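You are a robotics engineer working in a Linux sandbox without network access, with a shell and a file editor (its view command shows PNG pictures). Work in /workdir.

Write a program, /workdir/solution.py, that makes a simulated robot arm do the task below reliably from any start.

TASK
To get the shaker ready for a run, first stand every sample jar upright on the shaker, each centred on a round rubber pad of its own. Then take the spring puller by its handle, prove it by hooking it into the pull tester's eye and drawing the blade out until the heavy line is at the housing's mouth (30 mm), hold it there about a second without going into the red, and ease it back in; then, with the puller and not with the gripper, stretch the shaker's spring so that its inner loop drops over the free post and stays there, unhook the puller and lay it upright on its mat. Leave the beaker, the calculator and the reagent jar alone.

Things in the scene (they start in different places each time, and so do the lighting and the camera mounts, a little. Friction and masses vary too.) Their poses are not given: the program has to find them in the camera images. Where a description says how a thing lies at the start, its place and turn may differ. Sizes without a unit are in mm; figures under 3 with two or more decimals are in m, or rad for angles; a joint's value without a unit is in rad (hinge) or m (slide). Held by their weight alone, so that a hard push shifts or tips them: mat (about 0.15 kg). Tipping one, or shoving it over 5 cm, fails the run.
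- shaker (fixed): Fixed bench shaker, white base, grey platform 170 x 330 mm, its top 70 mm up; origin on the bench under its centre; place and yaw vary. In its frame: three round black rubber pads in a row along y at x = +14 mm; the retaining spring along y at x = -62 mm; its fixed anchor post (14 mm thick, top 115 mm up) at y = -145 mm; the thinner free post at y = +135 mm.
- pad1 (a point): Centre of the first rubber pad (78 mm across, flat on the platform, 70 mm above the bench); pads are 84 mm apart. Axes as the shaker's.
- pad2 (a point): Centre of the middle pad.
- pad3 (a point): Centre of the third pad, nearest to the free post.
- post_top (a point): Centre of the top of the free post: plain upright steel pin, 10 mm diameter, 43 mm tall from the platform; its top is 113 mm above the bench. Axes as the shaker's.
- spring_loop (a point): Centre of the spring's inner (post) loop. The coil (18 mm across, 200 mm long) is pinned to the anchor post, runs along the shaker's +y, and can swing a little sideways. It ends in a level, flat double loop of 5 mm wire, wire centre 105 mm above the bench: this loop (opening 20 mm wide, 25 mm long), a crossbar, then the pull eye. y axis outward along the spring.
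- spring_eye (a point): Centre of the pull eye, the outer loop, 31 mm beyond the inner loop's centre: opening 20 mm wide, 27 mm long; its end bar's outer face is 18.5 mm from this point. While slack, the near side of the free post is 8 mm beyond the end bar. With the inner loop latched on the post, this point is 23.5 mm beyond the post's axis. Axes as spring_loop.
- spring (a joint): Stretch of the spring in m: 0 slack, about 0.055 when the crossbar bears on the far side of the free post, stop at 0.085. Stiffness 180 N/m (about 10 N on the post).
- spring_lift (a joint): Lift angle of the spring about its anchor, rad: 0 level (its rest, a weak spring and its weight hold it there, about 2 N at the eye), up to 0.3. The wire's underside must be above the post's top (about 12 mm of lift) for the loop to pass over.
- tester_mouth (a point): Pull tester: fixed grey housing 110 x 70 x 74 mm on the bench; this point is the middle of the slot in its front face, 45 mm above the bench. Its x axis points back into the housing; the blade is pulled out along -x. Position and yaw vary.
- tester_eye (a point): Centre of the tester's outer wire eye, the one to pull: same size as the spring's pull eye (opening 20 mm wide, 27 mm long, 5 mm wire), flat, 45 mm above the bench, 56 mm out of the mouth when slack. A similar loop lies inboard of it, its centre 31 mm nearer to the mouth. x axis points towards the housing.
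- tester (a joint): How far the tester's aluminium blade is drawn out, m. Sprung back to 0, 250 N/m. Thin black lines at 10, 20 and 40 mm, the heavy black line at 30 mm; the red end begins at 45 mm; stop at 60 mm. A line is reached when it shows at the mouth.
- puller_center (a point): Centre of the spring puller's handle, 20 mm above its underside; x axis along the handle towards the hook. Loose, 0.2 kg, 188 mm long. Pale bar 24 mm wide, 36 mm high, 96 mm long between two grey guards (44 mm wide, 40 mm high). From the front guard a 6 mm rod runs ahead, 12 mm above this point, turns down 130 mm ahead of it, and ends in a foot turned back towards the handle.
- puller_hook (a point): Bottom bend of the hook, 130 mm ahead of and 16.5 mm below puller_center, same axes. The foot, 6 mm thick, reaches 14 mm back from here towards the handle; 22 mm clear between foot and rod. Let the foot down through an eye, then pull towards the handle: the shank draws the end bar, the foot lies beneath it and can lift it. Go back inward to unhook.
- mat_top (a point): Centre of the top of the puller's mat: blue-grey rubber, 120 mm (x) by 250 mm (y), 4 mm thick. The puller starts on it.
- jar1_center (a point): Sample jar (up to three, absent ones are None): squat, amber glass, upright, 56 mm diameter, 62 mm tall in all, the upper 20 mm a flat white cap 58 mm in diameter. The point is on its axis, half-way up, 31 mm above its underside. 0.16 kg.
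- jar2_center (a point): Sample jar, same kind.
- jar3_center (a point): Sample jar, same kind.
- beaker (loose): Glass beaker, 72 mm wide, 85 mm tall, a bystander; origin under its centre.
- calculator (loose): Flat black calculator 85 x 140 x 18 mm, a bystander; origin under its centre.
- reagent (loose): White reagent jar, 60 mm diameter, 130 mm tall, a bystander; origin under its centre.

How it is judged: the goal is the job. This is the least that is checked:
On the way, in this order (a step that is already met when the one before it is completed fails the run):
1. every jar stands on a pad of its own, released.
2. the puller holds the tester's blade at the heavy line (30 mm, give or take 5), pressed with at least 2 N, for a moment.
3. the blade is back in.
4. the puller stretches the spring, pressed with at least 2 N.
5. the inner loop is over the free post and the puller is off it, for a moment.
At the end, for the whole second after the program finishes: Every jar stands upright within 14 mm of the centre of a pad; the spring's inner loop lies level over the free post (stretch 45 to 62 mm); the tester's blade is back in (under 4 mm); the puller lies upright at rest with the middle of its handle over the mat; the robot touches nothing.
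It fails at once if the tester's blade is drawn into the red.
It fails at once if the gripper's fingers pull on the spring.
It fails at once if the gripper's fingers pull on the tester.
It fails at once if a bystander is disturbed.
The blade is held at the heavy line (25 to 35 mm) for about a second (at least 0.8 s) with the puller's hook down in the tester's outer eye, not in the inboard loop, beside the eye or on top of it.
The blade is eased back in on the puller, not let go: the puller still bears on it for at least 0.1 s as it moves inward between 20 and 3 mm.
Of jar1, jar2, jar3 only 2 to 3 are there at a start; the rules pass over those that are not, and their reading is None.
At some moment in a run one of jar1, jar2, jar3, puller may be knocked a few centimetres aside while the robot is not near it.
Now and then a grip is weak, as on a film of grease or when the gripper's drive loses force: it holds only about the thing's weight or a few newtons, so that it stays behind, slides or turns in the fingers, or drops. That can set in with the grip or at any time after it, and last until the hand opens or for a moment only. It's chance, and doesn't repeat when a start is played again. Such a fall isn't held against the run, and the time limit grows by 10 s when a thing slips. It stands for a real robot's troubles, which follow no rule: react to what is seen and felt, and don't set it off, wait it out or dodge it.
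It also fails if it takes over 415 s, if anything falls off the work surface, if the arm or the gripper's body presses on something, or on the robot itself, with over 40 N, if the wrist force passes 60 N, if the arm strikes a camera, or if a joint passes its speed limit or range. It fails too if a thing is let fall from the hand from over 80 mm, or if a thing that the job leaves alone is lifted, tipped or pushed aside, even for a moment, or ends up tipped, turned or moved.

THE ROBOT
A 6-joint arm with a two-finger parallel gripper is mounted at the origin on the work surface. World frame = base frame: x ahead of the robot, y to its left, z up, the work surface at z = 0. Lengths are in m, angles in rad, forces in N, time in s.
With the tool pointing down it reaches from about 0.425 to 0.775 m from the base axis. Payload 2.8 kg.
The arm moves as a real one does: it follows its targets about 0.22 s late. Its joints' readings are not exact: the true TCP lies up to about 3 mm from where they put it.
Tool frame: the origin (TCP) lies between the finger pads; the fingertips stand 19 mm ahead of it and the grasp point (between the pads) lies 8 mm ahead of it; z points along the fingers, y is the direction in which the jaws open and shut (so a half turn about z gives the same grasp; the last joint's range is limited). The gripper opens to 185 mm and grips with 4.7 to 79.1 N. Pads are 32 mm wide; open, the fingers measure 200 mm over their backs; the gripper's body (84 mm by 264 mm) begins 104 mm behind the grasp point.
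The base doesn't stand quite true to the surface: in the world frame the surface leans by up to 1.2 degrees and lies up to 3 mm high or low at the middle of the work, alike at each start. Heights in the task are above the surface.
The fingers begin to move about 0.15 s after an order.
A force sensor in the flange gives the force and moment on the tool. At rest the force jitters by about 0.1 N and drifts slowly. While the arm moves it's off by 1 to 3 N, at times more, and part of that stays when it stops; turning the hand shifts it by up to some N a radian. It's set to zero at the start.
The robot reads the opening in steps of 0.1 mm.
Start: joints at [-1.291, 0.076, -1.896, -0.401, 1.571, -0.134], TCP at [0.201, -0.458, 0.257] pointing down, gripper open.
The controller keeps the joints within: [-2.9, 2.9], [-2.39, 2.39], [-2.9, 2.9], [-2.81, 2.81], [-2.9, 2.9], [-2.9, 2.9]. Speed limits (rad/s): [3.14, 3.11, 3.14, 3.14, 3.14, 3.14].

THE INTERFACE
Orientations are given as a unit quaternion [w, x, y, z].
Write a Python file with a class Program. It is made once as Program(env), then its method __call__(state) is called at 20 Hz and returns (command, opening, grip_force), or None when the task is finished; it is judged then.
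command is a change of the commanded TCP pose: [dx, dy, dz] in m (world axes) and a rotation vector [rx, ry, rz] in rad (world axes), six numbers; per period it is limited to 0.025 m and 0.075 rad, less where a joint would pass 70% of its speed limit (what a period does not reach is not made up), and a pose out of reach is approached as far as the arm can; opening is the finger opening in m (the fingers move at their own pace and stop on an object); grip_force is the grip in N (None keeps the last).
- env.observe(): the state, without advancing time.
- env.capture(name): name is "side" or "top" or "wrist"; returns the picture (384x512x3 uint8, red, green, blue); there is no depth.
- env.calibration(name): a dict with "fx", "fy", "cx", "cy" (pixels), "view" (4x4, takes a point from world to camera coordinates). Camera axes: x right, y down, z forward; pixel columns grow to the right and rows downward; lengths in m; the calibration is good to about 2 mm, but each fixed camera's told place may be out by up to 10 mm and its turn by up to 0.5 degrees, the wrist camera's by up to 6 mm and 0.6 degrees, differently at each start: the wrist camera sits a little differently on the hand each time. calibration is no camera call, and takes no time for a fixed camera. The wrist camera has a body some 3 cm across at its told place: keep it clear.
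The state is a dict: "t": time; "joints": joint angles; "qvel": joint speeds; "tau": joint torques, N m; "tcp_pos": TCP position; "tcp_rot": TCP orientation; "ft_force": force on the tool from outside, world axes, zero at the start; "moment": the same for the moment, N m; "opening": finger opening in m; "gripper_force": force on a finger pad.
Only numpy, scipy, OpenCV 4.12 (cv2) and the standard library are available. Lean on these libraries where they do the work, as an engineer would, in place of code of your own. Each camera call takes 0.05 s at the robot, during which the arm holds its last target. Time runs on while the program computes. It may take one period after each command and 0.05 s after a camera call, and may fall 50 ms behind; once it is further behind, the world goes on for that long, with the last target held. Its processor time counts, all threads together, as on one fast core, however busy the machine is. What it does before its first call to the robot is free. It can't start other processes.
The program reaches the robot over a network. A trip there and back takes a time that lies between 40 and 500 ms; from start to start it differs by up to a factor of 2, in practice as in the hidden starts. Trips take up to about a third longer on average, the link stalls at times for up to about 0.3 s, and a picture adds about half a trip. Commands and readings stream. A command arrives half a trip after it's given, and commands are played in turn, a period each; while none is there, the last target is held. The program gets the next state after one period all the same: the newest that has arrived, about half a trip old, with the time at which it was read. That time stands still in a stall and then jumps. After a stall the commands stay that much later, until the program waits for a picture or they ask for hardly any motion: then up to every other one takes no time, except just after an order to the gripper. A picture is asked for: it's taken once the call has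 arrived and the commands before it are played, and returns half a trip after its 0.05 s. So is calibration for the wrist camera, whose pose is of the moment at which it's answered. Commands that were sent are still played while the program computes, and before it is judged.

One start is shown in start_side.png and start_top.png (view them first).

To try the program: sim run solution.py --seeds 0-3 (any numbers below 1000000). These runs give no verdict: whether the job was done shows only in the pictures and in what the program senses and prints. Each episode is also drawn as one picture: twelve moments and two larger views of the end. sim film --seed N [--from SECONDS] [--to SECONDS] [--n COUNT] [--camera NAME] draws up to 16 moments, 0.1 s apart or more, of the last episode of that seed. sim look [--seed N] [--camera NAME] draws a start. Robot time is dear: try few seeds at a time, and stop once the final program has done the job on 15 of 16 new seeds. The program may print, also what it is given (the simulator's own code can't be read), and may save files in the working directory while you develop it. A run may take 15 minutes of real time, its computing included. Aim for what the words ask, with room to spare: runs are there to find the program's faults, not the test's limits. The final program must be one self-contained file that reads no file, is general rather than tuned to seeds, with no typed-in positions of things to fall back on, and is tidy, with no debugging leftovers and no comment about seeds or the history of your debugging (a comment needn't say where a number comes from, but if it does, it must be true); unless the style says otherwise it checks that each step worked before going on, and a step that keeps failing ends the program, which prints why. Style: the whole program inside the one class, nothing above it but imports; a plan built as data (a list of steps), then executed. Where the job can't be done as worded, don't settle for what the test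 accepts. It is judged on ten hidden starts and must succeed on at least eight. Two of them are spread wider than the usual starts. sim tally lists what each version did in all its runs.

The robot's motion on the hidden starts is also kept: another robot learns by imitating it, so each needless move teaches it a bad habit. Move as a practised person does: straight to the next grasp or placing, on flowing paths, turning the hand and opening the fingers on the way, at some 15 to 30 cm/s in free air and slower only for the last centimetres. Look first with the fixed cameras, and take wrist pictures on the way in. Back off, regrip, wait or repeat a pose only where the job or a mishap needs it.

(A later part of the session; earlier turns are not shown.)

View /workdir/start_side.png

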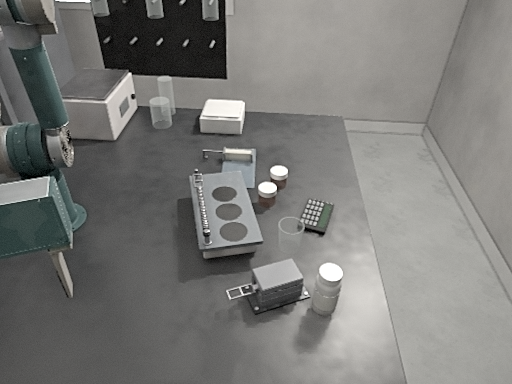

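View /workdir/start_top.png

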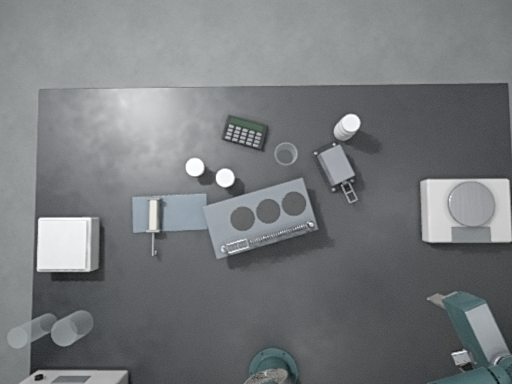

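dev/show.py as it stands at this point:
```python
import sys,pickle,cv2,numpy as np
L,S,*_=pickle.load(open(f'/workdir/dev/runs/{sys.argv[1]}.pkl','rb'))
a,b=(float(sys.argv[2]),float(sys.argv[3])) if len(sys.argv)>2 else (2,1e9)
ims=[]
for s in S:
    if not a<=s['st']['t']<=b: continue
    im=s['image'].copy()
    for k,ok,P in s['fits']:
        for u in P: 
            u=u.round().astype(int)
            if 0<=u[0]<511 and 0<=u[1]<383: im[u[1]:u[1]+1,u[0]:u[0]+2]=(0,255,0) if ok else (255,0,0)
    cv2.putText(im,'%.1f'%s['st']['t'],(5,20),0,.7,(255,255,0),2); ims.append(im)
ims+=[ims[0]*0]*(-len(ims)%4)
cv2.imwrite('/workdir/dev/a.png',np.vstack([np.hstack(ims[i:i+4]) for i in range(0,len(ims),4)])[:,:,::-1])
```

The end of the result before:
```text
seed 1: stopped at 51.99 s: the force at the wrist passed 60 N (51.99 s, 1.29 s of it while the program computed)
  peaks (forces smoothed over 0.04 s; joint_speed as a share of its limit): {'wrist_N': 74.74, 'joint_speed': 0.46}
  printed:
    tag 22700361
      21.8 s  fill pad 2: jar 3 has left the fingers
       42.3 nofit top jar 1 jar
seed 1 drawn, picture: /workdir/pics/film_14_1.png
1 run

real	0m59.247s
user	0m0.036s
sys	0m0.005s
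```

View /workdir/pics/film_14_1.png

```bash
cd /workdir; cat > dev/tr.py <<'E'
import sys,pickle,numpy as np
np.set_printoptions(precision=3,suppress=True,linewidth=160)
L,S,*_=pickle.load(open(f'/workdir/dev/runs/{sys.argv[1]}.pkl','rb'))
a,b=float(sys.argv[2]),float(sys.argv[3]); k=int(sys.argv[4]) if len(sys.argv)>4 else 2
for st,tg,o,f,h in [l for l in L if a<=l[0]['t']<=b][::k]: print('%.2f'%st['t'],st['tcp_pos'],tg[:4],st['ft_force'].round(1),'%.4f %.1f'%(st['opening'],st['gripper_force']),o,f,h)
E
python3 dev/show.py 22700361; python3 dev/tr.py 22700361 17 24
```

View /workdir/dev/a.png

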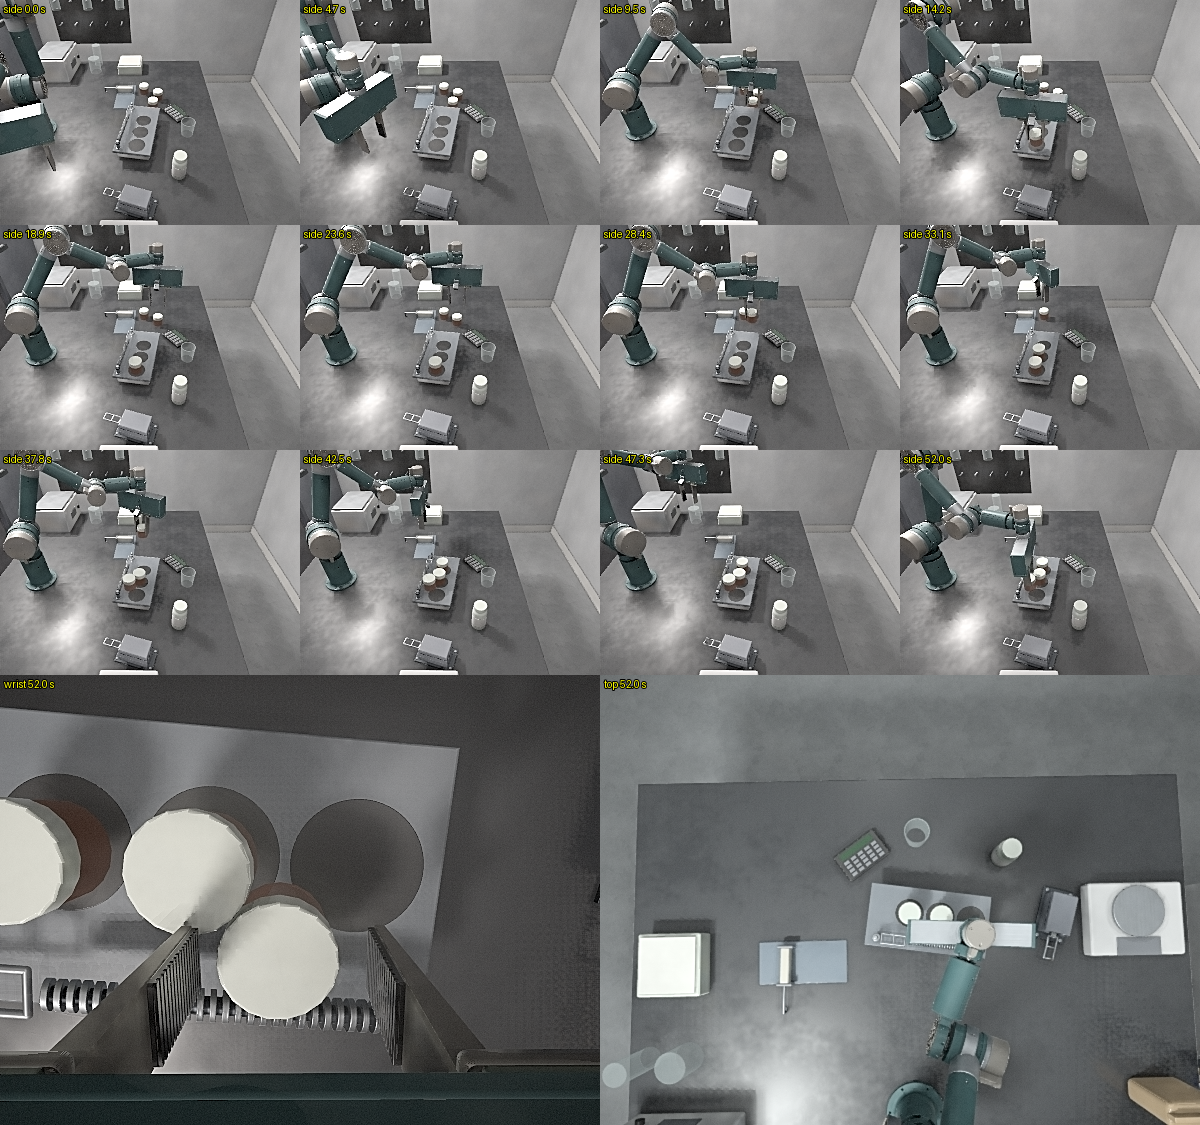

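```text
17.04 [0.596 0.175 0.166] [0.618 0.282 0.16  1.434] [-4.2 10.7 -0. ] 0.0780 0.0 0.078 15.0 None
17.14 [0.602 0.202 0.166] [0.618 0.282 0.16  1.434] [-4.5 11.5 -0.3] 0.0780 0.0 0.078 15.0 None
17.18 [0.604 0.211 0.165] [0.618 0.282 0.16  1.434] [-3.1 12.  -0.6] 0.0780 0.0 0.078 15.0 None
18.09 [0.618 0.282 0.161] [0.618 0.282 0.158 1.434] [-4.  10.8  0.3] 0.0780 0.0 0.078 15.0 None
18.20 [0.618 0.282 0.161] [0.618 0.283 0.149 1.434] [-4.  10.9  0.4] 0.0780 0.0 0.078 15.0 None
18.30 [0.618 0.282 0.161] [0.618 0.283 0.137 1.434] [-4.1 10.9  0.3] 0.0780 0.0 0.078 15.0 None
18.44 [0.618 0.282 0.161] [0.617 0.283 0.123 1.434] [-4.2 10.9  0.6] 0.0780 0.0 0.078 15.0 None
18.54 [0.618 0.282 0.161] [0.617 0.283 0.109 1.434] [-4.1 10.8  0.4] 0.0780 0.0 0.078 15.0 None
18.57 [0.618 0.282 0.161] [0.617 0.283 0.096 1.434] [-4.3 10.8  0.6] 0.0780 0.0 0.078 15.0 None
18.66 [0.618 0.282 0.161] [0.617 0.283 0.082 1.434] [-4.1 10.7  0.5] 0.0780 0.0 0.078 15.0 None
18.76 [0.618 0.282 0.16 ] [0.617 0.283 0.07  1.434] [-4.4 10.4  0.5] 0.0780 0.0 0.078 15.0 None
18.92 [0.62  0.283 0.154] [0.617 0.283 0.059 1.434] [-3.9 10.7  1.7] 0.0780 0.0 0.078 15.0 None
18.99 [0.619 0.283 0.145] [0.617 0.283 0.052 1.434] [-4.6 11.4  0.3] 0.0780 0.0 0.078 15.0 None
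19.09 [0.618 0.283 0.132] [0.617 0.284 0.047 1.434] [-4.1 10.7 -0.1] 0.0780 0.0 0.078 15.0 None
19.19 [0.618 0.283 0.119] [0.617 0.284 0.043 1.434] [-4.6 10.5  0.2] 0.0780 0.0 0.078 15.0 None
19.29 [0.618 0.283 0.105] [0.617 0.284 0.042 1.434] [-3.4 11.1 -0.7] 0.0780 0.0 0.078 15.0 None
19.40 [0.617 0.284 0.091] [0.617 0.284 0.042 1.434] [-3.4  9.8  0. ] 0.0780 0.0 0.0 15.0 jar 3
19.50 [0.617 0.284 0.078] [0.617 0.284 0.042 1.434] [-4.1 11.4  0.6] 0.0780 0.0 0.0 15.0 jar 3
19.62 [0.617 0.284 0.065] [0.617 0.284 0.042 1.434] [-4.8 11.1  0.2] 0.0780 0.0 0.0 15.0 jar 3
19.72 [0.617 0.284 0.056] [0.617 0.284 0.042 1.434] [-4.8 10.8  0.2] 0.0780 0.0 0.0 15.0 jar 3
19.83 [0.617 0.283 0.05 ] [0.617 0.284 0.042 1.434] [-3.6 10.7 -0.1] 0.0780 0.0 0.0 15.0 jar 3
19.93 [0.617 0.283 0.046] [0.617 0.284 0.042 1.434] [-4.2 10.8 -0.1] 0.0780 0.0 0.0 15.0 jar 3
20.02 [0.617 0.283 0.044] [0.617 0.284 0.042 1.434] [-4.2 11.  -0.1] 0.0780 0.0 0.0 15.0 jar 3
20.12 [0.617 0.283 0.044] [0.617 0.284 0.042 1.434] [-4.4 11.2  0.2] 0.0750 0.0 0.0 15.0 jar 3
20.21 [0.617 0.283 0.043] [0.617 0.284 0.042 1.434] [-4.  11.2  0.4] 0.0606 0.0 0.0 15.0 jar 3
20.31 [0.617 0.283 0.043] [0.617 0.284 0.043 1.434] [-4.7 10.9  1.1] 0.0571 15.0 0.0 15.0 jar 3
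20.42 [0.617 0.283 0.043] [0.617 0.283 0.047 1.434] [-3.9 11.4  1. ] 0.0571 12.2 0.0 15.0 jar 3
20.52 [0.617 0.283 0.043] [0.617 0.283 0.057 1.434] [-3.9 11.   0.9] 0.0572 7.7 0.0 15.0 jar 3
20.63 [0.617 0.283 0.043] [0.617 0.283 0.071 1.434] [-3.6 10.7  1. ] 0.0572 7.7 0.0 15.0 jar 3
20.73 [0.617 0.283 0.043] [0.617 0.283 0.085 1.434] [-3.8 10.7  1.3] 0.0572 7.7 0.0 15.0 jar 3
20.77 [0.617 0.283 0.043] [0.617 0.283 0.099 1.434] [-3.8 10.7  1.2] 0.0572 7.7 0.0 15.0 jar 3
20.87 [0.617 0.283 0.043] [0.617 0.283 0.113 1.434] [-3.8 10.6  1.1] 0.0572 7.7 0.0 15.0 jar 3
20.98 [0.617 0.283 0.043] [0.617 0.281 0.127 1.434] [-3.9 10.8  1.2] 0.0572 7.7 0.0 15.0 jar 3
21.08 [0.616 0.283 0.043] [0.615 0.273 0.137 1.434] [-3.9 10.5 -1.2] 0.0571 7.7 0.0 15.0 jar 3
21.23 [0.614 0.282 0.05 ] [0.61  0.254 0.141 1.434] [-5.  10.9 -2.5] 0.0577 7.7 0.0 15.0 jar 3
21.33 [0.614 0.282 0.061] [0.604 0.229 0.142 1.434] [-4.2 11.2 -1.8] 0.0578 7.7 0.0 15.0 jar 3
21.43 [0.616 0.283 0.076] [0.598 0.202 0.141 1.434] [-3.6 10.9 -0.5] 0.0576 7.7 0.0 15.0 jar 3
21.53 [0.616 0.283 0.09 ] [0.592 0.177 0.141 1.434] [-4.8 11.5  0.4] 0.0322 0.0 0.0 15.0 jar 3
21.63 [0.616 0.283 0.104] [0.589 0.163 0.141 1.434] [-3.6 10.6 -0.3] 0.0049 0.0 0.0 15.0 jar 3
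21.73 [0.616 0.283 0.118] [0.588 0.16  0.141 1.434] [-3.6 10.5  1.7] 0.0005 0.0 0.0 15.0 jar 3
21.83 [0.616 0.279 0.131] [0.588 0.16  0.142 1.434] [-3.8 12.7  1.5] 0.0004 0.0 0.078 15.0 None
21.93 [0.614 0.266 0.14 ] [0.588 0.16  0.144 1.434] [-2.7 12.8  1. ] 0.0004 0.0 0.078 15.0 None
22.03 [0.608 0.244 0.142] [0.588 0.16  0.15  1.434] [-4.1 12.2 -0.6] 0.0004 0.0 0.078 15.0 None
22.13 [0.603 0.22  0.143] [0.588 0.162 0.159 1.434] [-3.3 11.8 -0.7] 0.0004 0.0 0.078 15.0 None
22.22 [0.598 0.199 0.143] [0.59  0.17  0.166 1.434] [-3.  10.8  0.7] 0.0004 0.0 0.078 15.0 None
22.32 [0.593 0.179 0.143] [0.594 0.187 0.169 1.434] [-3.7  8.8  0.1] 0.0004 0.0 0.078 15.0 None
22.38 [0.591 0.171 0.143] [0.6   0.209 0.167 1.434] [-4.3  9.8  0.3] 0.0004 0.0 0.078 15.0 None
22.48 [0.589 0.164 0.143] [0.605 0.233 0.165 1.434] [-3.9 10.2  0.4] 0.0008 0.0 0.078 15.0 None
22.62 [0.588 0.161 0.143] [0.611 0.256 0.162 1.434] [-4.1 11.3 -0.2] 0.0193 0.0 0.078 15.0 None
22.72 [0.588 0.16  0.146] [0.614 0.272 0.16  1.434] [-3.6 10.7  0.2] 0.0378 0.0 0.078 15.0 None
22.83 [0.586 0.16  0.15 ] [0.616 0.28  0.159 1.434] [-4.4 11.3 -0.7] 0.0596 0.0 0.078 15.0 None
22.93 [0.589 0.162 0.159] [0.617 0.283 0.159 1.434] [-3.6 10.3  1.1] 0.0748 0.0 0.078 15.0 None
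23.03 [0.593 0.172 0.167] [0.617 0.283 0.159 1.434] [-4.2 10.2  0.2] 0.0777 0.0 0.078 15.0 None
23.13 [0.597 0.188 0.172] [0.617 0.283 0.159 1.434] [-5.1 10.1 -0.6] 0.0780 0.0 0.078 15.0 None
23.23 [0.602 0.207 0.172] [0.617 0.283 0.159 1.434] [-3.4 10.   0.4] 0.0780 0.0 0.078 15.0 None
23.32 [0.607 0.229 0.17 ] [0.617 0.283 0.159 1.434] [-5.5 11.3  0.4] 0.0780 0.0 0.078 15.0 None
```

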